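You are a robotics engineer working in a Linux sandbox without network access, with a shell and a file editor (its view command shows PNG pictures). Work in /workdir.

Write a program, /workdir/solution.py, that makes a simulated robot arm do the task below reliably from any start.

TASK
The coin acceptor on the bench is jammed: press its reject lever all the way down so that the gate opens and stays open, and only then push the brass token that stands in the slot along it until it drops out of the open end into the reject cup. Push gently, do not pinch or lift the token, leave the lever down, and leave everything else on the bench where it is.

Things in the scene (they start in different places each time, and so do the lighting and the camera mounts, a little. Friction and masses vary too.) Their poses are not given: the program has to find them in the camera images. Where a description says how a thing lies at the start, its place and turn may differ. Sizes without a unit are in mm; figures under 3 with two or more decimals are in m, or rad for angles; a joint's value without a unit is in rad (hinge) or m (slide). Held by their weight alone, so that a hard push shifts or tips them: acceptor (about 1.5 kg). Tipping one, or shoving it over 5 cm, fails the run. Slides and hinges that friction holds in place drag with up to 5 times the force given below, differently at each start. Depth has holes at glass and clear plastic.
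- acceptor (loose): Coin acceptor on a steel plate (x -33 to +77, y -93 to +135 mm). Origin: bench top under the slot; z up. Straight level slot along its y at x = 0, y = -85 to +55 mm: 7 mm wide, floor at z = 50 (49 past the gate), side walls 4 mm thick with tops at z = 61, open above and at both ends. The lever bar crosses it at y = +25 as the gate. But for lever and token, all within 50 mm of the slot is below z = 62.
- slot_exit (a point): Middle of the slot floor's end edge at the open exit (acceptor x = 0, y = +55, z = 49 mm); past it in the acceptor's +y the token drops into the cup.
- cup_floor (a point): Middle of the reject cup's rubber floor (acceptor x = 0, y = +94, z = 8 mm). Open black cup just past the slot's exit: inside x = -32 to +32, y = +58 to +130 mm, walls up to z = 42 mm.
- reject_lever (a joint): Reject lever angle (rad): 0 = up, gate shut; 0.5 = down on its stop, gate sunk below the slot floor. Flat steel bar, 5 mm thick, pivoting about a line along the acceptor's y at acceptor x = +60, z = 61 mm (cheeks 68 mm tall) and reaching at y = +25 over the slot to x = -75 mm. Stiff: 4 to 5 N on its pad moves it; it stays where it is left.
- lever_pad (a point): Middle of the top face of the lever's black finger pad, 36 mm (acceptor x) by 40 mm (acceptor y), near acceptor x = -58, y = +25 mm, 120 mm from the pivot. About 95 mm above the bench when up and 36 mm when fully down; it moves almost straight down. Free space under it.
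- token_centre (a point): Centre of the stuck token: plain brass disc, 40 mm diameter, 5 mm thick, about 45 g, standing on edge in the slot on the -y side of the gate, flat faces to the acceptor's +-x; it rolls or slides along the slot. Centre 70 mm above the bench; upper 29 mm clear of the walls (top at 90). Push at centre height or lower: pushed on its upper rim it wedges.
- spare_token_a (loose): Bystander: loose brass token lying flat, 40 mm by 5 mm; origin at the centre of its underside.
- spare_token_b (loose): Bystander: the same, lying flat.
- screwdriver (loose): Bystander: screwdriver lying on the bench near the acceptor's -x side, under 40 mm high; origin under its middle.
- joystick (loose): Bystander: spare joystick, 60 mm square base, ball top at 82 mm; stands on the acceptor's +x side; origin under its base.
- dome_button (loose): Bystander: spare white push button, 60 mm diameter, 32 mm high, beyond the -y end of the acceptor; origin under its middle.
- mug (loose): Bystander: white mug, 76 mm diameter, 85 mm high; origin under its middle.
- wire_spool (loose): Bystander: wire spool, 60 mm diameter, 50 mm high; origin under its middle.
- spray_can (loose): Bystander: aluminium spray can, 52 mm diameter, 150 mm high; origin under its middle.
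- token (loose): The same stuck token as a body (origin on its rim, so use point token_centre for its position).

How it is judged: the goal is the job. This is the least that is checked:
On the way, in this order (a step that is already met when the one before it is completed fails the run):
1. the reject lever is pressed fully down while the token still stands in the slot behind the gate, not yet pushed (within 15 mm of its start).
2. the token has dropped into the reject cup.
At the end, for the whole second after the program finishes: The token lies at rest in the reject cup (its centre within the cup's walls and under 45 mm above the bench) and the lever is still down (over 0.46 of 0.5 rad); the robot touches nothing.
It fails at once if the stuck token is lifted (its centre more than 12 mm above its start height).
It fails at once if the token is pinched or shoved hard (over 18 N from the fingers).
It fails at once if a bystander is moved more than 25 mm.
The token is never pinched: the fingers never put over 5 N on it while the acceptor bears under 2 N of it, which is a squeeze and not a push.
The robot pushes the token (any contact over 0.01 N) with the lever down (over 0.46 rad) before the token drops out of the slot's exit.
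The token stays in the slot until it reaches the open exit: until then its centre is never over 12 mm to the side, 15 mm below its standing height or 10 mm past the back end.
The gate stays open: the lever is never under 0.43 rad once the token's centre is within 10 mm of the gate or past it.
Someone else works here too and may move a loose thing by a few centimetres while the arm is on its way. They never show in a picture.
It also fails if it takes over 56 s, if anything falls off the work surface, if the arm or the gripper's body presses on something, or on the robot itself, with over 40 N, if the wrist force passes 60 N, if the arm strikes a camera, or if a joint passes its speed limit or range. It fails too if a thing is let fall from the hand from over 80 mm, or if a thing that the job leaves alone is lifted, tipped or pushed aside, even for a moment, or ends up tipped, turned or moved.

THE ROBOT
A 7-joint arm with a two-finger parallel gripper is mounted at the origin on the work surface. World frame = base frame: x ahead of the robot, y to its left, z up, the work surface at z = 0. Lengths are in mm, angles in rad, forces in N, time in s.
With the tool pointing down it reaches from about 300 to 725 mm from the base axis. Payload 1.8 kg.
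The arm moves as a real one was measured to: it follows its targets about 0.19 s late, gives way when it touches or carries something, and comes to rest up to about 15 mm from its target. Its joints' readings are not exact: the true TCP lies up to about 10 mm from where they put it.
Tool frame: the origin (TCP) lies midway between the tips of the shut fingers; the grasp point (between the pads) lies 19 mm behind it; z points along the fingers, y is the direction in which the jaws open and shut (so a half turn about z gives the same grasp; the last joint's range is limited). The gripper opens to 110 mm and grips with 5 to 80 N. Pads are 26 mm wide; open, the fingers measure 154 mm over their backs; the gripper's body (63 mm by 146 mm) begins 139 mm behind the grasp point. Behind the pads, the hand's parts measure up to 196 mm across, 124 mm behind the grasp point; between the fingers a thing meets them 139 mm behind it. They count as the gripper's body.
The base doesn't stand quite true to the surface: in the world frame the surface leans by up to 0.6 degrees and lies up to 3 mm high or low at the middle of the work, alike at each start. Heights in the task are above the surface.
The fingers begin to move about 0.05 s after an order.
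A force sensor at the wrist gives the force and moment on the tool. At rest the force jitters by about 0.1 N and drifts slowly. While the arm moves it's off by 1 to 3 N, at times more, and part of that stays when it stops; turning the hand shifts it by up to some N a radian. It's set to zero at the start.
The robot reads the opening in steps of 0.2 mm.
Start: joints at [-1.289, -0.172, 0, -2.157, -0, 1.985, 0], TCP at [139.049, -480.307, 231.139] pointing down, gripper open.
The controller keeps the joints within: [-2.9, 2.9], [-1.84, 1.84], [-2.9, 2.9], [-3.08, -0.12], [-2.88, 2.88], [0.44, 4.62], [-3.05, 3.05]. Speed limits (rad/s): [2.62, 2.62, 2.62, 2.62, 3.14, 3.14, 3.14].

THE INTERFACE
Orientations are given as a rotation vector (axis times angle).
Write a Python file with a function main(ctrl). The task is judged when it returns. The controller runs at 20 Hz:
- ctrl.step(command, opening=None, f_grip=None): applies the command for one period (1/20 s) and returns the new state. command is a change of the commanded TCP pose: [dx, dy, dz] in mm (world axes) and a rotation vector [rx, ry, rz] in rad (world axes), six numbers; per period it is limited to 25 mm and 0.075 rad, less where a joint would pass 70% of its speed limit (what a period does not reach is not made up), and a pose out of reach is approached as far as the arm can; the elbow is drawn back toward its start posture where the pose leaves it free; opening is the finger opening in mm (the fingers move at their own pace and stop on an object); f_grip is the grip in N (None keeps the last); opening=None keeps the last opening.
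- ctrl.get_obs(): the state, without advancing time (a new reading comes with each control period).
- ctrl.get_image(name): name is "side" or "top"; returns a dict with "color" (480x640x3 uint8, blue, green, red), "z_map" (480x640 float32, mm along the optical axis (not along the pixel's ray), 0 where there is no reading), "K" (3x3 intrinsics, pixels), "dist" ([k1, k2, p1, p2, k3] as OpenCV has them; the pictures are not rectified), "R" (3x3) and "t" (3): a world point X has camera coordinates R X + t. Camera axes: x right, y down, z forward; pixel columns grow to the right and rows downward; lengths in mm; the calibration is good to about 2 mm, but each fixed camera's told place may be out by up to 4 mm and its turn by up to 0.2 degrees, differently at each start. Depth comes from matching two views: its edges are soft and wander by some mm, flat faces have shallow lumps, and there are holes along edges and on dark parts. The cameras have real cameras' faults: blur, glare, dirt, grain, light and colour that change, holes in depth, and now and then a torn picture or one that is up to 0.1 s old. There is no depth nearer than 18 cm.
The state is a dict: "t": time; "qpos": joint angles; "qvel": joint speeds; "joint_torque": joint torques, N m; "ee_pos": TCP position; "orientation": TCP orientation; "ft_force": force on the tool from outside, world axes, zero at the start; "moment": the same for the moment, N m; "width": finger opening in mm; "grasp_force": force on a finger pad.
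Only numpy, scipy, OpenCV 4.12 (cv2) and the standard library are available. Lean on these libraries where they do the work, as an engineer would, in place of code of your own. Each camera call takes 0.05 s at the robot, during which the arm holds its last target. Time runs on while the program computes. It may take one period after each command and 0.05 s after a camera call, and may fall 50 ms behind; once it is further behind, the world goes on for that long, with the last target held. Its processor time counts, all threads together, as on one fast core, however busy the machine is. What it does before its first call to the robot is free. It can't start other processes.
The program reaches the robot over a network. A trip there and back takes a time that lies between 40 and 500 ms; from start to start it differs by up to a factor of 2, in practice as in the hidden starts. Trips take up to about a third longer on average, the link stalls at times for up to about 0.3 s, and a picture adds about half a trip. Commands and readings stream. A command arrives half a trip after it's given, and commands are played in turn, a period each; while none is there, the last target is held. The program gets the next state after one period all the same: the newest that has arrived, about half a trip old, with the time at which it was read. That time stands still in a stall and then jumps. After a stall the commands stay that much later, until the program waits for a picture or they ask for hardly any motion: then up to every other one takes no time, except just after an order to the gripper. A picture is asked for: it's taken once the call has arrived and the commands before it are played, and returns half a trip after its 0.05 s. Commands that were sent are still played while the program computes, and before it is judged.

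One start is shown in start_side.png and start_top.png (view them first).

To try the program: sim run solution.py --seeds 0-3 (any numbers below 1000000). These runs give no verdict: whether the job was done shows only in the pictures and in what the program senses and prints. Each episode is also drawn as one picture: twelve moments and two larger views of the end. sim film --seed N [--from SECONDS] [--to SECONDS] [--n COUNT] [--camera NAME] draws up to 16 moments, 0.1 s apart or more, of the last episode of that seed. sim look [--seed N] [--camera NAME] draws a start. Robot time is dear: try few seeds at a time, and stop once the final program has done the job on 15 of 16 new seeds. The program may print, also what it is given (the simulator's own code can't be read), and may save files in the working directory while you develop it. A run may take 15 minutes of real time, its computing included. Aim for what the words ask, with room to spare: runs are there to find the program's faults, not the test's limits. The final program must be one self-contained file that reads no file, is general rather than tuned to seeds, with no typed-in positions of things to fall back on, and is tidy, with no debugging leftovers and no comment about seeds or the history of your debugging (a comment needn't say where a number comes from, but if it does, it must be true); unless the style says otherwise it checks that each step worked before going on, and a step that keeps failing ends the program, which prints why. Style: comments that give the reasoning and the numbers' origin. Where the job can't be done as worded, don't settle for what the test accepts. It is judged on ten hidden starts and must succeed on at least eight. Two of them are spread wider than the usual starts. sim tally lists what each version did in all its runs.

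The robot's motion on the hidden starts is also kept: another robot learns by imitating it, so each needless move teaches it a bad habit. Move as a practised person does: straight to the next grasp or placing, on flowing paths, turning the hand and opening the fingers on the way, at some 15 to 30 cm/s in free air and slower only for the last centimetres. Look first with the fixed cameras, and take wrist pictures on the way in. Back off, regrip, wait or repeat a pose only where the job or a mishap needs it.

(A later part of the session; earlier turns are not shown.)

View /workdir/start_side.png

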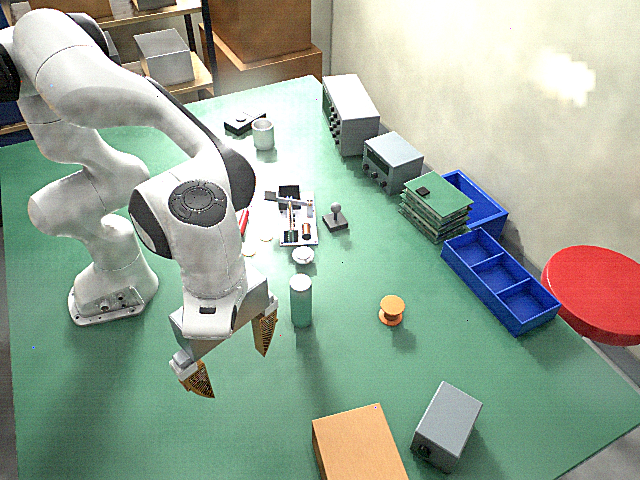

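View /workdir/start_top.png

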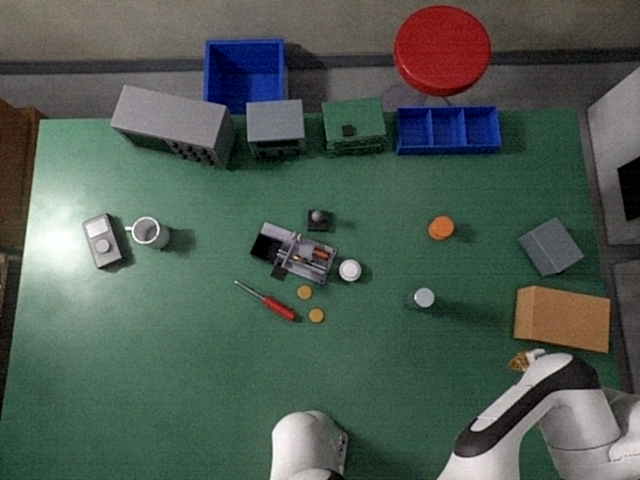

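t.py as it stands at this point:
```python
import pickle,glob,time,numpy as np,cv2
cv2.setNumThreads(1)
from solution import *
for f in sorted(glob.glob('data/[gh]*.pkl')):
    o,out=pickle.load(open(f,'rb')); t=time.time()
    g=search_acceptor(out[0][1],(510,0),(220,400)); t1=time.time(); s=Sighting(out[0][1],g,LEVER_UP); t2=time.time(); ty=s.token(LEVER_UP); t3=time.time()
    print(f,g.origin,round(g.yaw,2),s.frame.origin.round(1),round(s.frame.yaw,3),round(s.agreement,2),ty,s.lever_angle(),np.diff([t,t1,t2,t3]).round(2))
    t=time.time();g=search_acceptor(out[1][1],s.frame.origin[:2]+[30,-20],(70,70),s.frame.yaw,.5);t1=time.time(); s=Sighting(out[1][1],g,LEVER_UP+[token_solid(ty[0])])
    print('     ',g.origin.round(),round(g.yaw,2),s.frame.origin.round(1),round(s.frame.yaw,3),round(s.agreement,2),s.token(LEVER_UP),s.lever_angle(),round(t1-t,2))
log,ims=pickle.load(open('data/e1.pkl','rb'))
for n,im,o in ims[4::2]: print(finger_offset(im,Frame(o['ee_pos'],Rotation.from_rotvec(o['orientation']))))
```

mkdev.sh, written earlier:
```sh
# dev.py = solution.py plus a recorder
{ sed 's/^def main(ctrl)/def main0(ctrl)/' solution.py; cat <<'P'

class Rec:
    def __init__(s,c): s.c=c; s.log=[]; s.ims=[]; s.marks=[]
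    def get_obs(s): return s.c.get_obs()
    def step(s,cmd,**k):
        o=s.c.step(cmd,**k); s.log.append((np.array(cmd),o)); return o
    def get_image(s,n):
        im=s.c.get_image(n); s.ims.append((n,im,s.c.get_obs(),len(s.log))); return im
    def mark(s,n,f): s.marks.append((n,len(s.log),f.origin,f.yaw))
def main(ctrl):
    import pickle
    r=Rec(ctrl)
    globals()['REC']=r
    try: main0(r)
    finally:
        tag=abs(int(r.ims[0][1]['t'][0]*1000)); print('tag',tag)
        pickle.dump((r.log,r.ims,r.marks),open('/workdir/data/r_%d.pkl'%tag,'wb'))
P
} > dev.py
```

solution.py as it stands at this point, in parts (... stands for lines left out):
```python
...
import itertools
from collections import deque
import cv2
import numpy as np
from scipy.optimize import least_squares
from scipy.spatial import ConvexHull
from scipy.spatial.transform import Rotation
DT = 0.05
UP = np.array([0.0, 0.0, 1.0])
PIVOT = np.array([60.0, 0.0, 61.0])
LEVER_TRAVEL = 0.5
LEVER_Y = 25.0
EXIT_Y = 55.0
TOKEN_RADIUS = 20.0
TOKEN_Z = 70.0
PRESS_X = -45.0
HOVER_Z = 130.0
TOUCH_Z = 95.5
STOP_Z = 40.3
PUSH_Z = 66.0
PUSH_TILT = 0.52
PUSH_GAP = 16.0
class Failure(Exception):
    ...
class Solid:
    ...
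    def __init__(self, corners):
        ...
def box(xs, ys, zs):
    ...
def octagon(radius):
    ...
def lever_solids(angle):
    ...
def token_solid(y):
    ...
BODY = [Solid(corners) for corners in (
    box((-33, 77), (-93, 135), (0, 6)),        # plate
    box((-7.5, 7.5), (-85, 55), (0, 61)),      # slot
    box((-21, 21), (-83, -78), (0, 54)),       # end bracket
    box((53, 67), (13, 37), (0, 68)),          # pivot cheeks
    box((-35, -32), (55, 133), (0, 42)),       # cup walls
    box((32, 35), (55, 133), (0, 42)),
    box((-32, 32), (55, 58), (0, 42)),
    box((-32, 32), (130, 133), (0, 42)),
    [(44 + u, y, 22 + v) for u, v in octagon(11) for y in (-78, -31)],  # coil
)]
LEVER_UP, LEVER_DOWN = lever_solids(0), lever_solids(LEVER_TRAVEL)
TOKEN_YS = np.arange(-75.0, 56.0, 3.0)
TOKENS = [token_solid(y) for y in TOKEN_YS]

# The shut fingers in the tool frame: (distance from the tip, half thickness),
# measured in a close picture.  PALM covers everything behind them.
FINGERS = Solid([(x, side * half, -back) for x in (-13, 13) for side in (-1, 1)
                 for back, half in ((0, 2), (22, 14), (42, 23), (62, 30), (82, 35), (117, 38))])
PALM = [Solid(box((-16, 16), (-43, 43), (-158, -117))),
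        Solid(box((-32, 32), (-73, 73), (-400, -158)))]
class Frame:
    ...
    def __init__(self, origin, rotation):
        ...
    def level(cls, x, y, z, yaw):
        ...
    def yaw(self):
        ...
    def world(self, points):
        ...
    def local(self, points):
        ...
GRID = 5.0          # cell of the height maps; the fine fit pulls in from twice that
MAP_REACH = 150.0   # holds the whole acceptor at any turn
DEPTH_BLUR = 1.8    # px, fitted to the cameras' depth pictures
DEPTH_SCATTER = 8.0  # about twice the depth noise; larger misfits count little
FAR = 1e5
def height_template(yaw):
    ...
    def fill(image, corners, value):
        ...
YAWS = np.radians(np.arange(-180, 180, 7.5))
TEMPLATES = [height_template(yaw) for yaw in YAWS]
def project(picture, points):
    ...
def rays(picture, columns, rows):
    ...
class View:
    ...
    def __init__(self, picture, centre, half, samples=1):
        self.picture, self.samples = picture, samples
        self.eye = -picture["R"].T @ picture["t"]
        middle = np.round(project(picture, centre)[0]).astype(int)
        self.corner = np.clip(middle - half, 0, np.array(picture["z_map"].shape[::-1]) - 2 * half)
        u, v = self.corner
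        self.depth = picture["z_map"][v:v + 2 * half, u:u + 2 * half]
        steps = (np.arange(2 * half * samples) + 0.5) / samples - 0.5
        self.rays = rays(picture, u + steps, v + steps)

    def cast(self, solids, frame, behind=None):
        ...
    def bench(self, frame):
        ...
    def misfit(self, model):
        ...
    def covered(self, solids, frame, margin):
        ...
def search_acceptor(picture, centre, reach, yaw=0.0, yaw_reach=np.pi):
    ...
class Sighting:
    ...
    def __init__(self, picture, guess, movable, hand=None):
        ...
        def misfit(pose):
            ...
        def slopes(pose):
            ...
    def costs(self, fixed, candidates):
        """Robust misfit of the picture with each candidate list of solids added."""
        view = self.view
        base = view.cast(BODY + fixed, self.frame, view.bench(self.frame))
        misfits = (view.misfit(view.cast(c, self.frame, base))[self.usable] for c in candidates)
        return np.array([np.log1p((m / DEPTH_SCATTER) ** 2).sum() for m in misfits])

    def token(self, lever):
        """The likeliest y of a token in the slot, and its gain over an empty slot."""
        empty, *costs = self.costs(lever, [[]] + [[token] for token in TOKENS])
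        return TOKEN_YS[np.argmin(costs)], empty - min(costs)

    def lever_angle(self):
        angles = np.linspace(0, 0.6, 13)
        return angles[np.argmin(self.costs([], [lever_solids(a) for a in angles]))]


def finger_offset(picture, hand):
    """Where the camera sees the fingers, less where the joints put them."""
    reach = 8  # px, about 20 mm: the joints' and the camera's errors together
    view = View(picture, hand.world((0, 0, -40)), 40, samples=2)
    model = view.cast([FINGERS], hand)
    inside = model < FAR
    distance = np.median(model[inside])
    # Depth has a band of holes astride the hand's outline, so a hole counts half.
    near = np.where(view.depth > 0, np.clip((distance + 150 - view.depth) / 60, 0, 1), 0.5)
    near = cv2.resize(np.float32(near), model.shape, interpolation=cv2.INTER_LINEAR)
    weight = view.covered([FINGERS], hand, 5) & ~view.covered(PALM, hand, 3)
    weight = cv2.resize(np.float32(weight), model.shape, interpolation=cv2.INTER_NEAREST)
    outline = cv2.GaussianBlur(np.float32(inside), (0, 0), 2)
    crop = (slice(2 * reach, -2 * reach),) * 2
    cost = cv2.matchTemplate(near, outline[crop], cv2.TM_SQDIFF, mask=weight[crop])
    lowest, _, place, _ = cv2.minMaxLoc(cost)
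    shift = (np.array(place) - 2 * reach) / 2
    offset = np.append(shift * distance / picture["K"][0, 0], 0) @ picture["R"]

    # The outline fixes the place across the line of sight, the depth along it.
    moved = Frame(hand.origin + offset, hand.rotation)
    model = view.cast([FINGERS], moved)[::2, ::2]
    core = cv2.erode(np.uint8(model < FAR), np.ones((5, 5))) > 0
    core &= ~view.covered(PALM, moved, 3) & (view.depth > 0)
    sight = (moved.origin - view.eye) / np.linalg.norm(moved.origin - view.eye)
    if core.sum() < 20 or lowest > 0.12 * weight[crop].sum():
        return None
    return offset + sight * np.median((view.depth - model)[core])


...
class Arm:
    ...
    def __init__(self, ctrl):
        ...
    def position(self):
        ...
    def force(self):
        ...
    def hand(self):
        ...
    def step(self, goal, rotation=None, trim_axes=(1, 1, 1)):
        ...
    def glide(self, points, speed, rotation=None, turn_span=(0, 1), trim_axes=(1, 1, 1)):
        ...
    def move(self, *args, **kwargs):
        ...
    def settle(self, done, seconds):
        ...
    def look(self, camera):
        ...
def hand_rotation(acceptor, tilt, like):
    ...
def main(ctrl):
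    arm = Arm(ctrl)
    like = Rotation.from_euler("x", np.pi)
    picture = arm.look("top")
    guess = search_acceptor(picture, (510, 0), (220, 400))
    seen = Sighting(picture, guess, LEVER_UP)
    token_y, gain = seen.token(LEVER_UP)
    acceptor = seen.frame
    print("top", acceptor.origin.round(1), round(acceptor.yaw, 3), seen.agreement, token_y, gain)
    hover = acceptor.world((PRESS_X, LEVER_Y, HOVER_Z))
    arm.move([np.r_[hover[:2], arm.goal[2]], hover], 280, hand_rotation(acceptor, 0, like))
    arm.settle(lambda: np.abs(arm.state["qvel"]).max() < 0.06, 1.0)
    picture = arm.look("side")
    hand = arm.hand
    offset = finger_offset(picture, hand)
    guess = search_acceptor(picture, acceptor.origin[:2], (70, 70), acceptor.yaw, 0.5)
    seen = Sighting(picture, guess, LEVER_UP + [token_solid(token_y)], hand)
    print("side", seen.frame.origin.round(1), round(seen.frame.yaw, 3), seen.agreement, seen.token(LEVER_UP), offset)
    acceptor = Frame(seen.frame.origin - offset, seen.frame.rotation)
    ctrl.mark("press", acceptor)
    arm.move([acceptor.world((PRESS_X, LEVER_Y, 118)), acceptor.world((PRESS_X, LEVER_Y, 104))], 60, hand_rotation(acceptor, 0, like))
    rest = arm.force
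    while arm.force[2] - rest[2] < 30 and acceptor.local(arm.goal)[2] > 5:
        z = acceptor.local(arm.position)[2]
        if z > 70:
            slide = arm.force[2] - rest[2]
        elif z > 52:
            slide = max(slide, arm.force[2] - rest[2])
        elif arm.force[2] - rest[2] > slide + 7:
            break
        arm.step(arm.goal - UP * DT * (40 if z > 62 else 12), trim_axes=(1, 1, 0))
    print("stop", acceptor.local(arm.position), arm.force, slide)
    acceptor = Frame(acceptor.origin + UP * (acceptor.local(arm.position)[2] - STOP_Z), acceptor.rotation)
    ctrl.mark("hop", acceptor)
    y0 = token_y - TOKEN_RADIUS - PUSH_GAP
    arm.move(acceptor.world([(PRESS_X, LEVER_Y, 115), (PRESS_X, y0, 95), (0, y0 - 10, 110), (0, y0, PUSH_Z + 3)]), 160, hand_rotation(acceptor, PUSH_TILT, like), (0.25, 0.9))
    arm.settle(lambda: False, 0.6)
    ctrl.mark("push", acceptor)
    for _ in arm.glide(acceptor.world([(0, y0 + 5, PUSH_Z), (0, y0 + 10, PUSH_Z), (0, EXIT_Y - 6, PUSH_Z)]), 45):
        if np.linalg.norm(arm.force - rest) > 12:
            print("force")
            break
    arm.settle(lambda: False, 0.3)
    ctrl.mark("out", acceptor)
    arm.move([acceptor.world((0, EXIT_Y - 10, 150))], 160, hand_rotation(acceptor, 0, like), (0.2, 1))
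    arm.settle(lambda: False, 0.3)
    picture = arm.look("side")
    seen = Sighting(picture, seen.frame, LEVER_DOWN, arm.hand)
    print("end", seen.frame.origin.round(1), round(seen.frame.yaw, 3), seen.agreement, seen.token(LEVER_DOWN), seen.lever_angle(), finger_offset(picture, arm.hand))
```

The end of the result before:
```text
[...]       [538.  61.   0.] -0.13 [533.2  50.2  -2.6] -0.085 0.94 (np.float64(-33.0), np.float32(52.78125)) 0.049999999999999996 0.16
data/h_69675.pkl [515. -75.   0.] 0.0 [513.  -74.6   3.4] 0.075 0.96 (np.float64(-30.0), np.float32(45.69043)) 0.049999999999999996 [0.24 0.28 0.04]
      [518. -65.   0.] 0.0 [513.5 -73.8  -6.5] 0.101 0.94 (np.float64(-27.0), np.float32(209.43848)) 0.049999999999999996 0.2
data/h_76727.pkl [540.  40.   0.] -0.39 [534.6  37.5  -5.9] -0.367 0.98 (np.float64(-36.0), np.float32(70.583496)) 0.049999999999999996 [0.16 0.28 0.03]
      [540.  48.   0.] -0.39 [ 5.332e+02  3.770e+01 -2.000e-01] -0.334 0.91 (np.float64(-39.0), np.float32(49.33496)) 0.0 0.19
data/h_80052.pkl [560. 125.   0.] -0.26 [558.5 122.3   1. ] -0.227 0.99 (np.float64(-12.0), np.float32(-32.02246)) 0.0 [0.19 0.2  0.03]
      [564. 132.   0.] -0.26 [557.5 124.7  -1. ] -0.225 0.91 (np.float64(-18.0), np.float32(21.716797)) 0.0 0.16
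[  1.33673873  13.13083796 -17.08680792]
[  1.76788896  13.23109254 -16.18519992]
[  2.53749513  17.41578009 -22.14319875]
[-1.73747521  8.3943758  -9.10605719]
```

```bash
cd /workdir; python3 - <<'E'
s=open('solution.py').read()
s=s.replace('''        steps = (np.arange(2''','''        self.colour = np.float32(picture["color"][v:v + 2 * half, u:u + 2 * half])
        steps = (np.arange(2''')
a=s.index('    def token(self, lever):'); b=s.index('    def lever_angle')
s=s[:a]+'''    def token(self):
        """The likeliest y of a token in the slot, and how brassy it looks there."""
        view = self.view
        blue, green, red = cv2.split(view.colour)
        brass = (np.minimum(red, green) - blue) / (np.maximum(red, green) + 20)
        face = [(u, v) for u in np.arange(-19, 20, 2) for v in np.arange(-5, 20, 2)
                if np.hypot(u, v) < TOKEN_RADIUS]
        points = [[(0, y + u, TOKEN_Z + v) for u, v in face] for y in TOKEN_YS]
        pixels = project(view.picture, self.frame.world(points)) - view.corner
        pixels = np.float32(pixels).reshape(len(TOKEN_YS), -1, 2)
        scores = cv2.remap(brass, pixels, None, cv2.INTER_LINEAR).mean(1)
        return TOKEN_YS[scores.argmax()], scores.max() - np.median(scores)

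'''+s[b:]
s=s.replace("TOKEN_YS = np.arange(-75.0, 56.0, 3.0)\nTOKENS = [token_solid(y) for y in TOKEN_YS]","TOKEN_YS = np.arange(-80.0, 56.0, 2.0)")
s=s.replace("token(LEVER_UP)","token()").replace("token(LEVER_DOWN)","token()")
s=s.replace("return offset + sight * np.median((view.depth - model)[core])","return offset")
open('solution.py','w').write(s)
E
sed -i 's/token(LEVER_UP)/token()/g' t.py; OMP_NUM_THREADS=1 python3 t.py; sh mkdev.sh; sim run dev.py --seeds 0-1
```

```text
data/g_0_-16950.pkl [515. 180.   0.] 0.39 [511.1 177.3  -2.8] 0.417 0.96 (np.float64(-34.0), np.float32(0.21417443)) 0.049999999999999996 [0.25 0.23 0.04]
      [471. 227.   0.] 0.65 [377.7 188.9  44. ] 1.582 0.12 (np.float64(16.0), np.float32(0.032109983)) 0.24999999999999997 0.17
data/g_1_-38506.pkl [555. -40.   0.] -0.39 [ 5.506e+02 -4.160e+01  5.000e-01] -0.422 0.98 (np.float64(-10.0), np.float32(0.21209136)) 0.049999999999999996 [0.16 0.29 0.05]
      [546. -42.   0.] -0.52 [544.3 -47.8   3. ] -0.444 0.95 (np.float64(-12.0), np.float32(0.18558243)) 0.0 0.17
data/h_1806.pkl [560.  -5.   0.] -0.39 [557.   -7.8  -1.2] -0.351 0.98 (np.float64(-14.0), np.float32(0.16203624)) 0.049999999999999996 [0.2  0.19 0.04]
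      [562.   2.   0.] -0.39 [ 5.541e+02 -7.600e+00  5.000e-01] -0.333 0.95 (np.float64(-16.0), np.float32(0.25376242)) 0.0 0.16
data/h_5076.pkl [535.  15.   0.] -0.26 [529.4  14.4   6.2] -0.171 0.97 (np.float64(-34.0), np.float32(0.2685619)) 0.0 [0.16 0.22 0.03]
      [534.  19.   0.] -0.26 [531.3   9.4   2.6] -0.167 0.92 (np.float64(-24.0), np.float32(0.08723745)) 0.0 0.15
data/h_64668.pkl [530.  50.   0.] -0.13 [527.7  46.1  -1.4] -0.083 0.97 (np.float64(-22.0), np.float32(0.11941707)) 0.049999999999999996 [0.15 0.22 0.03]
      [538.  61.   0.] -0.13 [533.1  50.1  -2.9] -0.089 0.95 (np.float64(-20.0), np.float32(0.27476934)) 0.049999999999999996 0.16
data/h_69675.pkl [515. -75.   0.] 0.0 [513.  -74.6   3.4] 0.075 0.96 (np.float64(-30.0), np.float32(0.23567215)) 0.049999999999999996 [0.15 0.25 0.04]
      [518. -65.   0.] 0.0 [513.5 -73.8  -6.5] 0.101 0.94 (np.float64(-28.0), np.float32(0.35942793)) 0.049999999999999996 0.16
data/h_76727.pkl [540.  40.   0.] -0.39 [534.6  37.5  -5.9] -0.367 0.98 (np.float64(-32.0), np.float32(0.18057947)) 0.049999999999999996 [0.31 0.27 0.04]
      [540.  48.   0.] -0.39 [5.331e+02 3.750e+01 1.000e-01] -0.334 0.91 (np.float64(-32.0), np.float32(0.24581382)) 0.0 0.16
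data/h_80052.pkl [560. 125.   0.] -0.26 [558.5 122.3   1. ] -0.227 0.99 (np.float64(-10.0), np.float32(0.17535496)) 0.0 [0.15 0.19 0.06]
      [564. 132.   0.] -0.26 [558.1 125.3  -0.9] -0.228 0.91 (np.float64(-14.0), np.float32(0.22906643)) 0.0 0.15
[-5.01056263 -1.38862056 -3.73389528]
[-5.54090171 -0.00732841 -2.72192544]
[-7.13065676 -0.20275544 -3.68088726]
[-5.52180293  0.80859366 -1.961292  ]
seed 0: ran (16.93 s, 0.92 s of it while the program computed)
  peaks (forces smoothed over 0.04 s; joint_speed as a share of its limit): {'wrist_N': 21.23, 'joint_speed': 0.58}
  printed:
    top [ 5.506e+02 -4.160e+01  5.000e-01] -0.422 0.9754447506890503 -10.0 0.21209136
    side [542.9 -48.4   3.4] -0.448 0.931899641577061 (np.float64(-10.0), np.float32(0.31038913)) [-4.30549942  3.16019542  0.91072633]
    stop [-44.8919506   26.26572334  39.89988205] [-9.88464299  4.07420221 17.16124223] 9.35065074652438
    end [548.5 -50.6   2.6] -0.402 0.9417071478140181 (np.float64(54.0), np.float32(0.26605982)) 0.49999999999999994 [-7.06775688  0.4949     -2.91027355]
    tag 38506
seed 1: ran (16.82 s, 0.53 s of it while the program computed)
  peaks (forces smoothed over 0.04 s; joint_speed as a share of its limit): {'wrist_N': 21.0, 'joint_speed': 0.42}
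  printed:
    top [511.1 177.3  -2.8] 0.417 0.9636316064887493 -34.0 0.21417443
    side [516.4 171.5  -7.5] 0.433 0.968681076312307 (np.float64(-30.0), np.float32(0.3857622)) [-5.69577833 -1.4647964  -4.01130586]
    stop [-44.33041468  25.92959967  44.82714289] [-5.72049789  5.66232484 17.17684971] 9.769208531352035
    end [516.6 175.2  -5.2] 0.409 0.9281620175773787 (np.float64(-80.0), np.float32(0.0720553)) 0.49999999999999994 [-8.792844   -1.00936839 -5.03872891]
    tag 16950
seed 0 drawn, picture: /workdir/pics/film_11_0.png
seed 1 drawn, picture: /workdir/pics/film_11_1.png
2 run
```

View /workdir/pics/film_11_0.png

```bash
cd /workdir; cat > lg.py <<'E'
import pickle,sys,numpy as np
from solution import Frame
np.set_printoptions(suppress=True,precision=1,linewidth=200,floatmode='fixed')
log,ims,marks=pickle.load(open('data/r_%s.pkl'%sys.argv[1],'rb')); st=int(sys.argv[2]) if len(sys.argv)>2 else 2
cmd=ims[0][2]['ee_pos']+np.cumsum([c[:3] for c,o in log],0)
M={k:(n,Frame.level(*p,y)) for n,k,p,y in marks}; F=M[marks[0][1]][1]
for i,(c,o) in enumerate(log):
    if i in M: print('--',M[i][0]); F=M[i][1]
    if i%st==0 and i>marks[0][1]-20: print(i,'%.2f'%o['t'],'cmd',F.local(cmd[i]),'pos',F.local(o['ee_pos']),'F',o['ft_force']@F.axes)
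E
python3 lg.py 38506; python3 lg.py 16950 3
```

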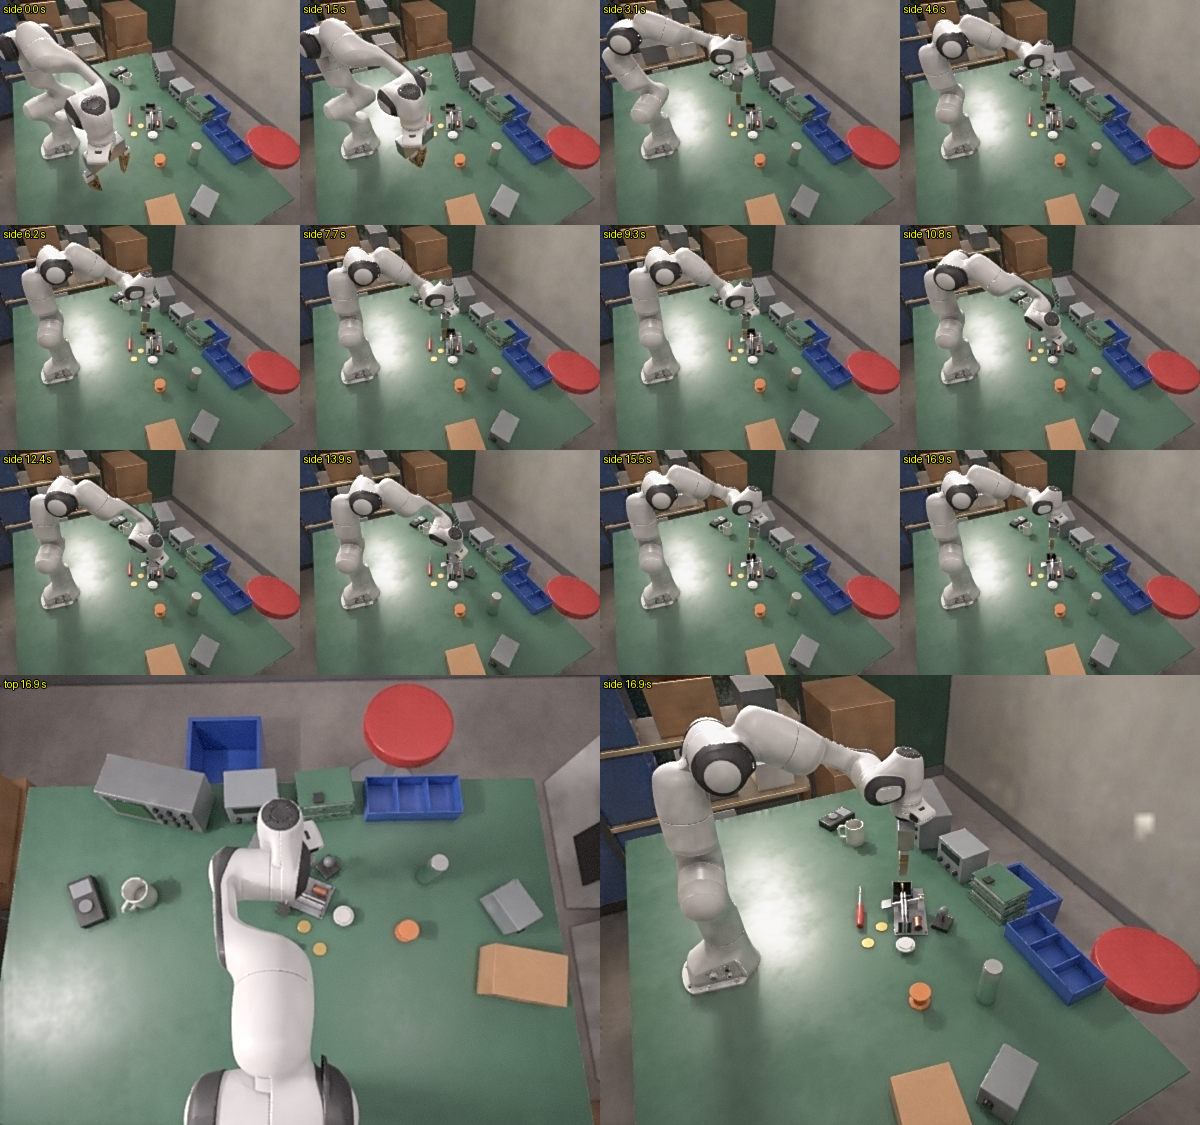

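```text
58 3.58 cmd [-37.4  32.4 129.8] pos [-53.2  30.1 137.7] F [-2.8 -1.7 -1.0]
60 3.65 cmd [-36.8  33.4 129.7] pos [-52.0  31.8 129.6] F [-3.6 -2.0 -1.5]
62 3.77 cmd [-36.6  34.1 130.3] pos [-49.5  31.1 124.0] F [-3.1 -2.9 -0.7]
64 3.88 cmd [-37.2  34.9 131.7] pos [-46.5  30.9 124.6] F [-2.8 -2.6 -0.2]
66 3.97 cmd [-38.5  35.4 132.0] pos [-44.4  31.9 126.5] F [-3.3 -2.7 -0.3]
68 4.08 cmd [-39.8  35.2 131.5] pos [-43.1  33.9 128.1] F [-3.1 -2.5  0.3]
70 4.17 cmd [-40.9  34.6 130.9] pos [-42.8  35.6 129.0] F [-3.2 -2.6  0.1]
72 4.27 cmd [-41.7  33.7 130.4] pos [-43.2  36.7 129.2] F [-3.0 -2.6 -0.2]
74 4.37 cmd [-42.2  32.7 130.1] pos [-43.5  37.5 129.2] F [-3.4 -2.5 -0.6]
-- press
76 5.01 cmd [-42.7  31.9 129.5] pos [-42.8  36.0 129.2] F [-3.2 -2.7 -0.3]
78 5.10 cmd [-43.0  29.4 126.3] pos [-42.8  36.1 129.2] F [-3.3 -2.7 -0.3]
80 5.21 cmd [-43.1  26.1 121.1] pos [-42.8  36.1 129.2] F [-3.3 -2.6 -0.3]
82 5.31 cmd [-43.3  23.8 115.4] pos [-42.9  35.5 129.0] F [-2.9 -2.3 -0.3]
84 5.42 cmd [-43.6  22.8 109.7] pos [-44.0  33.0 127.2] F [-3.4 -2.0 -0.3]
86 5.51 cmd [-43.3  23.0 105.6] pos [-45.2  29.9 124.3] F [-3.2 -2.9  0.6]
88 5.62 cmd [-42.8  23.6 103.3] pos [-45.9  26.6 119.2] F [-3.7 -2.5  0.7]
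90 5.72 cmd [-42.2  24.0  99.4] pos [-46.5  24.9 113.6] F [-2.6 -3.0  0.2]
92 5.81 cmd [-41.6  24.1  95.4] pos [-47.0  24.6 109.1] F [-3.2 -2.2 -0.2]
94 5.91 cmd [-41.0  24.0  91.4] pos [-47.0  25.3 105.4] F [-2.9 -2.6  0.2]
96 6.01 cmd [-40.7  23.5  87.4] pos [-46.5  26.2 102.2] F [-3.4 -1.9  0.3]
98 6.10 cmd [-40.6  23.0  83.4] pos [-45.9  26.7  99.3] F [-3.3 -1.7  0.4]
100 6.21 cmd [-40.7  22.5  79.4] pos [-45.2  26.7  95.3] F [-3.5 -2.8  1.5]
102 6.31 cmd [-40.9  22.2  75.4] pos [-45.3  26.7  93.8] F [-5.8 -2.8  8.2]
104 6.42 cmd [-40.9  21.8  71.4] pos [-45.2  26.7  93.7] F [-6.0 -2.3  8.3]
106 6.52 cmd [-40.9  21.6  67.4] pos [-45.4  26.7  93.2] F [-6.2 -2.7  9.2]
108 6.62 cmd [-40.7  21.3  63.4] pos [-45.8  26.7  91.7] F [-6.6 -1.8  9.5]
110 6.72 cmd [-40.4  21.1  59.4] pos [-46.5  26.7  88.7] F [-6.3 -2.2  9.6]
112 6.80 cmd [-39.9  20.8  55.4] pos [-47.2  26.7  85.5] F [-7.1 -2.1  9.3]
114 6.91 cmd [-39.1  20.5  51.4] pos [-48.1  26.7  80.7] F [-7.6 -1.7  9.7]
116 7.01 cmd [-38.3  20.2  47.4] pos [-48.6  26.7  76.1] F [-7.2 -2.0  9.3]
118 7.11 cmd [-37.5  19.9  43.4] pos [-49.0  26.8  71.7] F [-8.1 -1.3  9.4]
120 7.22 cmd [-36.7  19.7  39.4] pos [-49.2  26.7  67.2] F [-8.2 -1.2  9.0]
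122 7.32 cmd [-35.9  19.4  35.4] pos [-49.2  26.8  63.1] F [-7.9 -1.4  9.2]
124 7.40 cmd [-35.3  19.1  32.8] pos [-49.0  26.7  59.8] F [-8.2 -1.3  9.7]
126 7.51 cmd [-34.7  18.8  31.6] pos [-48.7  26.7  55.4] F [-8.6 -0.8  8.9]
128 7.61 cmd [-34.3  18.5  30.4] pos [-48.2  26.7  51.2] F [-8.3 -0.9  8.6]
130 7.71 cmd [-34.0  18.3  29.2] pos [-47.7  26.7  47.6] F [-8.3 -0.6  8.5]
132 7.82 cmd [-33.8  18.0  28.0] pos [-47.2  26.7  44.9] F [-7.9 -0.4  8.4]
134 7.92 cmd [-33.7  17.7  26.8] pos [-46.7  26.6  43.3] F [-8.3  0.1  8.7]
136 7.99 cmd [-33.6  17.5  25.6] pos [-46.5  26.6  42.5] F [-8.1 -1.0  8.4]
138 8.11 cmd [-33.5  17.2  24.4] pos [-46.2  26.6  41.3] F [-7.7 -0.3  8.5]
140 8.21 cmd [-33.4  17.0  23.2] pos [-46.0  26.6  40.5] F [-9.1 -0.2 11.4]
142 8.32 cmd [-33.3  16.7  22.0] pos [-46.0  26.6  40.5] F [-9.1 -0.5 11.8]
144 8.40 cmd [-33.1  16.5  20.8] pos [-46.0  26.6  40.5] F [-9.2 -0.7 11.8]
146 8.51 cmd [-33.0  16.2  19.6] pos [-46.0  26.6  40.5] F [-9.5 -0.2 11.9]
148 8.59 cmd [-32.8  16.0  18.4] pos [-46.0  26.6  40.4] F [-9.7 -0.3 12.5]
150 8.72 cmd [-32.7  15.7  17.2] pos [-46.0  26.6  40.3] F [-10.0  -0.3  13.6]
152 8.80 cmd [-32.5  15.5  16.0] pos [-46.0  26.6  40.2] F [-10.2  -0.2  14.2]
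154 8.91 cmd [-32.4  15.2  14.8] pos [-45.9  26.6  40.1] F [-10.6  -0.3  15.0]
156 9.01 cmd [-32.3  15.0  13.6] pos [-45.9  26.6  40.1] F [-11.0  -0.1  15.8]
158 9.12 cmd [-32.1  14.7  12.4] pos [-45.9  26.6  40.0] F [-11.3  -0.4  16.4]
160 9.22 cmd [-32.0  14.5  11.2] pos [-45.4  26.5  39.9] F [-10.7  -1.2  16.6]
-- hop
162 9.32 cmd [-32.2  14.3   9.6] pos [-44.0  26.0  40.2] F [-10.4  -0.4  17.3]
164 9.42 cmd [-32.9  14.3  11.8] pos [-42.8  25.6  40.2] F [-10.5  -0.5  17.9]
166 9.45 cmd [-33.7  13.7  21.9] pos [-42.6  25.5  40.2] F [-10.7  -0.5  18.2]
168 9.60 cmd [-34.3  11.1  36.0] pos [-42.1  25.4  40.0] F [-11.0  -0.8  19.8]
170 9.72 cmd [-34.5   5.9  52.5] pos [-42.1  25.4  40.0] F [-11.0  -1.0  19.5]
172 9.81 cmd [-34.1  -1.3  66.8] pos [-41.8  25.4  40.6] F [-10.8  -1.3  13.9]
174 9.90 cmd [-33.0 -11.1  78.8] pos [-40.8  24.6  41.6] F [-6.4  0.4  5.4]
176 10.02 cmd [-31.0 -22.7  88.1] pos [-36.8  19.4  44.4] F [-4.6 -0.9 -1.6]
178 10.10 cmd [-27.6 -34.2  94.2] pos [-31.3  12.1  49.1] F [-2.8 -0.6 -0.7]
180 10.19 cmd [-20.7 -46.1  97.6] pos [-25.9   4.7  57.9] F [-4.1  1.0  0.1]
182 10.31 cmd [-10.9 -55.5  96.2] pos [-20.8  -9.0  71.6] F [-2.5 -1.6  0.8]
184 10.39 cmd [ -2.1 -58.1  86.9] pos [-18.4 -23.1  80.6] F [-2.8 -1.2  0.7]
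186 10.51 cmd [  1.2 -58.6  77.2] pos [-16.0 -45.1  89.5] F [-1.9 -3.8  2.5]
188 10.61 cmd [  4.5 -55.4  72.8] pos [-14.6 -62.2  92.6] F [-2.6 -5.3  1.1]
190 10.71 cmd [  5.5 -52.3  70.5] pos [-11.5 -73.1  91.0] F [-3.1 -5.7  2.3]
192 10.82 cmd [  6.0 -50.6  70.6] pos [ -8.0 -74.7  83.4] F [-3.1 -4.9  1.0]
194 10.92 cmd [  6.5 -49.2  72.1] pos [ -7.1 -68.4  75.7] F [-2.1 -3.0  0.4]
196 11.02 cmd [  7.0 -47.9  73.5] pos [ -6.7 -60.2  70.4] F [-2.5 -2.4  0.7]
198 11.11 cmd [  7.4 -46.6  73.7] pos [ -6.0 -54.7  67.9] F [-3.0 -2.6  0.2]
200 11.22 cmd [  8.3 -46.1  73.6] pos [ -4.6 -51.4  67.9] F [-3.9 -2.2 -0.3]
-- push
202 11.30 cmd [  9.0 -43.9  72.2] pos [ -3.2 -50.2  69.1] F [-3.4 -2.9  1.2]
204 11.40 cmd [  9.0 -39.4  70.6] pos [ -1.6 -49.3  70.4] F [-3.1 -2.7  1.1]
206 11.52 cmd [  8.8 -34.9  69.5] pos [ -0.7 -48.5  71.2] F [-3.2 -2.6  0.8]
208 11.62 cmd [  8.5 -30.4  68.6] pos [ -0.6 -47.4  71.5] F [-3.5 -3.1  1.1]
210 11.71 cmd [  8.5 -26.4  68.0] pos [ -0.4 -45.1  71.1] F [-3.1 -3.1  1.4]
212 11.82 cmd [  8.5 -22.7  67.5] pos [ -0.1 -40.5  70.0] F [-3.2 -3.2  1.0]
214 11.91 cmd [  8.4 -18.3  66.9] pos [ -0.1 -35.9  68.8] F [-2.6 -2.6  1.5]
216 12.00 cmd [  8.4 -13.9  66.8] pos [ -0.1 -31.6  67.8] F [-2.8 -2.9  0.6]
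218 12.12 cmd [ 8.4 -9.4 66.9] pos [ -0.1 -27.0  66.8] F [-2.8 -2.6  1.1]
220 12.22 cmd [ 8.4 -4.9 67.2] pos [ -0.0 -23.2  66.2] F [-3.3 -2.8  1.2]
222 12.30 cmd [ 8.4 -0.5 67.3] pos [  0.0 -19.9  66.0] F [-3.6 -2.5  0.7]
224 12.41 cmd [ 8.4  3.9 67.5] pos [ -0.0 -15.4  65.9] F [-3.9 -2.6  0.6]
226 12.51 cmd [ 8.4  8.4 67.5] pos [ -0.1 -11.2  66.0] F [-3.4 -1.9  0.7]
228 12.60 cmd [ 8.4 12.8 67.4] pos [-0.1 -7.4 66.3] F [-2.9 -2.0  1.4]
230 12.70 cmd [ 8.5 17.3 67.3] pos [-0.2 -3.3 66.5] F [-3.0 -3.0  1.0]
232 12.80 cmd [ 8.6 21.7 67.1] pos [-0.4  0.6 66.7] F [-3.3 -2.3  1.0]
234 12.91 cmd [ 8.7 26.1 66.9] pos [-0.5  4.9 66.7] F [-3.1 -3.0  0.9]
236 13.00 cmd [ 8.8 30.6 66.8] pos [-0.7  8.5 66.6] F [-2.7 -2.9  1.2]
238 13.12 cmd [ 9.0 35.0 66.7] pos [-0.9 13.3 66.4] F [-3.6 -2.6  1.2]
240 13.21 cmd [ 9.2 39.4 66.8] pos [-0.9 17.2 66.2] F [-2.8 -2.9  1.1]
242 13.31 cmd [ 9.4 43.9 66.8] pos [-0.8 21.6 66.0] F [-3.1 -2.8  0.8]
244 13.41 cmd [ 9.5 47.7 66.9] pos [-0.7 26.0 65.9] F [-3.3 -2.6  0.9]
246 13.52 cmd [ 9.6 48.3 67.0] pos [-0.4 30.8 65.8] F [-3.8 -2.1  1.2]
248 13.59 cmd [ 9.5 48.3 67.0] pos [-0.3 34.0 65.8] F [-2.9 -2.7  0.6]
250 13.71 cmd [ 9.5 48.3 67.0] pos [-0.0 38.9 65.9] F [-3.2 -2.6  1.0]
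-- out
252 13.81 cmd [ 9.4 48.3 68.0] pos [-0.0 41.7 65.9] F [-3.5 -2.5  1.3]
254 13.91 cmd [ 9.4 48.8 73.0] pos [ 0.0 42.6 65.8] F [-3.4 -2.3  1.5]
256 14.01 cmd [ 9.3 50.4 81.9] pos [ 0.2 42.5 65.7] F [-3.7 -2.5  1.3]
258 14.12 cmd [ 9.2 51.7 91.9] pos [ 0.5 42.5 65.9] F [-3.3 -2.8  1.2]
260 14.22 cmd [  8.9  52.4 101.8] pos [ 1.9 42.8 67.0] F [-3.4 -2.8  0.7]
262 14.30 cmd [  8.0  52.5 111.8] pos [ 4.8 43.8 69.4] F [-3.4 -2.5  0.5]
264 14.41 cmd [  5.6  52.0 121.7] pos [ 9.5 46.2 75.3] F [-2.5 -3.4 -0.1]
266 14.51 cmd [  3.5  51.6 131.5] pos [11.9 46.0 82.3] F [-3.0 -3.8  0.8]
268 14.60 cmd [  2.0  51.5 141.2] pos [12.3 46.5 91.0] F [-2.8 -3.7  0.2]
270 14.70 cmd [  0.9  51.1 148.4] pos [  9.6  50.6 103.2] F [-2.4 -3.2 -0.0]
272 14.82 cmd [  1.1  48.4 150.9] pos [  3.4  57.9 119.0] F [-3.8 -1.6  1.5]
274 14.90 cmd [  1.4  45.4 150.9] pos [ -1.0  62.6 129.6] F [-4.1 -1.8  0.2]
276 15.01 cmd [  1.2  43.8 150.6] pos [ -3.9  66.7 140.3] F [-4.1 -1.1  0.6]
278 15.11 cmd [  0.9  42.4 150.4] pos [ -3.2  65.6 145.6] F [-3.9 -0.8  1.0]
66 3.66 cmd [-47.7  29.9 133.0] pos [-60.8  32.0 138.9] F [ 2.9  5.0 -1.7]
69 3.80 cmd [-45.5  30.7 132.7] pos [-58.2  33.5 127.6] F [ 3.0  4.2 -1.1]
72 3.96 cmd [-45.1  31.3 134.4] pos [-54.5  32.5 128.0] F [ 2.1  4.4 -0.7]
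75 4.11 cmd [-46.6  31.8 134.0] pos [-50.8  33.2 131.1] F [ 3.1  4.2 -0.2]
78 4.24 cmd [-48.5  31.5 132.7] pos [-49.4  34.5 132.5] F [2.6 4.3 0.0]
81 4.41 cmd [-49.7  30.9 131.9] pos [-49.2  35.2 132.8] F [2.0 4.4 0.2]
84 4.57 cmd [-50.6  30.6 131.2] pos [-49.1  34.9 133.0] F [ 2.4  4.3 -0.2]
-- press
87 5.07 cmd [-49.6  28.9 127.7] pos [-49.4  34.1 132.4] F [2.2 4.0 0.2]
90 5.22 cmd [-47.3  25.3 120.6] pos [-49.6  33.9 132.2] F [2.5 4.6 0.5]
93 5.37 cmd [-45.3  23.0 112.8] pos [-50.6  31.8 129.6] F [2.2 4.4 0.6]
96 5.53 cmd [-43.6  22.6 105.3] pos [-49.6  28.0 123.2] F [2.8 3.9 0.7]
99 5.67 cmd [-42.8  22.9 101.8] pos [-47.6  25.7 114.9] F [2.9 4.3 0.1]
102 5.82 cmd [-42.4  22.6  95.8] pos [-46.3  25.7 107.6] F [ 2.3  4.3 -0.7]
105 5.97 cmd [-42.4  21.9  89.8] pos [-45.1  26.3 102.5] F [ 1.7  4.7 -0.0]
108 6.12 cmd [-42.9  21.4  83.8] pos [-44.1  26.2  97.8] F [2.6 4.6 0.2]
111 6.27 cmd [-43.4  21.3  77.8] pos [-44.0  25.7  93.3] F [0.5 5.6 8.5]
114 6.42 cmd [-43.7  21.2  71.8] pos [-43.9  25.8  93.2] F [-0.2  5.3  9.2]
117 6.56 cmd [-44.0  21.0  65.8] pos [-44.2  25.8  92.1] F [0.2 5.4 9.7]
120 6.71 cmd [-43.9  20.8  59.8] pos [-45.0  25.9  88.5] F [-1.1  5.3 10.3]
123 6.88 cmd [-43.5  20.5  53.8] pos [-46.0  25.9  82.0] F [0.0 5.6 9.5]
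126 7.03 cmd [-42.8  20.3  47.8] pos [-46.6  26.0  75.3] F [-0.7  5.7  9.5]
129 7.16 cmd [-42.2  20.0  41.8] pos [-46.9  26.0  69.5] F [-0.7  6.6  8.8]
132 7.32 cmd [-41.7  19.8  35.8] pos [-46.7  26.0  62.7] F [-1.2  5.5  9.5]
135 7.46 cmd [-41.4  19.5  32.6] pos [-46.2  26.0  56.9] F [-0.6  5.8  9.6]
138 7.62 cmd [-41.5  19.3  30.8] pos [-45.4  26.0  50.7] F [-0.7  6.3  8.3]
141 7.77 cmd [-41.8  19.1  29.0] pos [-44.7  25.9  46.7] F [-0.2  5.8  9.3]
144 7.92 cmd [-42.1  18.9  27.2] pos [-44.4  26.0  45.3] F [-1.4  6.2 12.4]
147 8.07 cmd [-42.3  18.6  25.4] pos [-44.4  25.9  45.3] F [-1.1  6.6 12.6]
150 8.22 cmd [-42.5  18.4  23.6] pos [-44.3  25.9  45.2] F [-1.3  6.8 12.8]
153 8.37 cmd [-42.7  18.2  21.8] pos [-44.3  25.9  45.1] F [-2.1  6.8 14.7]
156 8.52 cmd [-42.8  18.0  20.0] pos [-44.3  25.9  45.0] F [-2.5  7.1 16.0]
159 8.67 cmd [-43.0  17.8  18.2] pos [-44.3  25.9  44.8] F [-2.8  7.5 17.2]
-- hop
162 8.82 cmd [-43.2  17.4  14.6] pos [-44.3  25.9  40.2] F [-3.4  7.8 18.8]
165 8.97 cmd [-43.3  14.6  32.2] pos [-44.3  26.0  40.0] F [-3.5  7.8 20.3]
168 9.12 cmd [-42.9   4.8  56.0] pos [-44.0  25.8  40.5] F [-3.9  7.9 14.5]
171 9.26 cmd [-41.6 -10.8  74.5] pos [-43.0  22.8  42.4] F [2.4 6.4 1.5]
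174 9.42 cmd [-38.9 -27.8  87.8] pos [-41.2   8.5  49.1] F [ 2.3  6.2 -1.2]
177 9.57 cmd [-32.2 -45.8  97.1] pos [-42.0 -10.7  65.2] F [3.4 6.9 1.3]
180 9.72 cmd [-18.4 -65.2  98.8] pos [-44.5 -30.5  83.5] F [2.4 3.8 1.0]
183 9.87 cmd [  1.5 -75.5  86.0] pos [-44.5 -52.4 100.8] F [2.2 2.5 1.8]
186 10.03 cmd [  7.2 -72.7  67.7] pos [-32.0 -74.9 105.8] F [1.8 1.0 1.7]
189 10.17 cmd [  7.2 -70.8  64.9] pos [-14.0 -86.9  89.8] F [2.9 1.3 2.3]
192 10.32 cmd [  7.6 -69.3  68.3] pos [ -6.4 -78.3  66.2] F [ 3.5  1.6 -0.9]
195 10.47 cmd [  8.7 -68.5  70.8] pos [ -0.9 -74.2  64.5] F [3.0 2.6 0.8]
198 10.62 cmd [  6.8 -68.1  71.0] pos [  1.8 -71.2  66.2] F [ 2.9  2.5 -0.5]
-- push
201 10.77 cmd [  5.6 -67.2  70.3] pos [  2.6 -68.9  66.6] F [2.4 2.9 0.1]
204 10.92 cmd [  4.6 -60.5  68.9] pos [  2.9 -68.6  67.1] F [2.7 2.9 0.1]
207 11.07 cmd [  3.8 -53.9  68.6] pos [  3.3 -67.8  67.6] F [2.1 2.7 0.4]
210 11.22 cmd [  2.6 -47.4  68.0] pos [  4.0 -62.7  67.6] F [2.5 2.9 0.8]
213 11.37 cmd [  1.4 -40.8  67.8] pos [  4.5 -55.8  65.6] F [3.0 2.8 1.0]
216 11.53 cmd [  0.2 -34.1  69.0] pos [  4.4 -49.1  62.6] F [2.3 1.9 1.2]
219 11.67 cmd [ -0.8 -27.5  70.5] pos [  4.3 -44.7  63.2] F [1.9 2.0 0.2]
222 11.82 cmd [ -1.4 -20.8  70.8] pos [  2.7 -37.8  63.8] F [2.6 2.8 0.3]
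225 11.97 cmd [ -1.3 -14.2  71.1] pos [  1.1 -30.8  64.4] F [2.7 2.1 0.3]
228 12.12 cmd [-0.8 -7.6 71.2] pos [ -0.1 -24.6  64.9] F [2.8 3.0 0.0]
231 12.28 cmd [-0.4 -1.0 71.2] pos [ -0.6 -18.3  65.3] F [2.5 3.0 0.2]
234 12.43 cmd [-0.1  5.7 71.2] pos [ -0.5 -12.1  65.5] F [2.2 2.8 0.9]
237 12.56 cmd [-0.1 12.3 71.3] pos [-0.1 -6.5 65.5] F [2.8 2.6 0.5]
240 12.72 cmd [-0.2 18.9 71.4] pos [ 0.2  0.6 65.5] F [1.8 2.6 1.0]
243 12.88 cmd [-0.4 25.6 71.5] pos [ 0.4  7.8 65.5] F [2.8 2.9 0.0]
246 13.03 cmd [-0.6 32.2 71.6] pos [ 0.3 14.6 65.6] F [2.0 3.2 0.7]
249 13.17 cmd [-0.6 38.8 71.7] pos [ 0.2 20.9 65.7] F [2.5 3.4 0.9]
252 13.31 cmd [-0.6 45.5 71.6] pos [ 0.1 27.1 65.9] F [3.1 3.0 0.2]
255 13.47 cmd [-0.6 49.9 71.6] pos [ 0.1 34.5 66.0] F [2.0 2.9 0.4]
258 13.62 cmd [-0.6 49.9 71.6] pos [ 0.1 40.8 66.0] F [ 2.1  3.0 -0.0]
-- out
261 13.77 cmd [-0.5 49.9 71.8] pos [-0.3 45.0 65.9] F [ 2.9  3.2 -0.1]
264 13.93 cmd [-0.3 49.6 77.5] pos [-0.5 45.5 66.1] F [ 2.7  3.3 -0.2]
267 14.07 cmd [-0.1 50.7 91.4] pos [-0.3 45.4 66.6] F [ 2.7  3.1 -0.1]
270 14.22 cmd [ -0.4  51.3 106.3] pos [ 1.7 44.5 70.8] F [2.2 3.1 0.4]
273 14.36 cmd [ -2.5  51.9 121.2] pos [ 6.3 44.5 80.8] F [ 1.6  2.3 -0.5]
276 14.52 cmd [ -4.8  50.6 136.0] pos [ 8.3 46.0 97.7] F [ 2.1  2.5 -0.4]
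279 14.67 cmd [ -6.9  49.1 149.8] pos [  7.6  49.9 115.2] F [3.5 2.5 0.6]
282 14.82 cmd [ -7.5  46.3 155.3] pos [  4.3  59.4 134.5] F [2.5 5.1 0.5]
285 14.97 cmd [ -4.9  43.3 155.1] pos [  2.3  65.4 149.7] F [1.9 6.1 1.2]
288 15.12 cmd [ -3.4  41.0 153.3] pos [  0.8  59.3 155.3] F [1.5 5.0 0.6]
```

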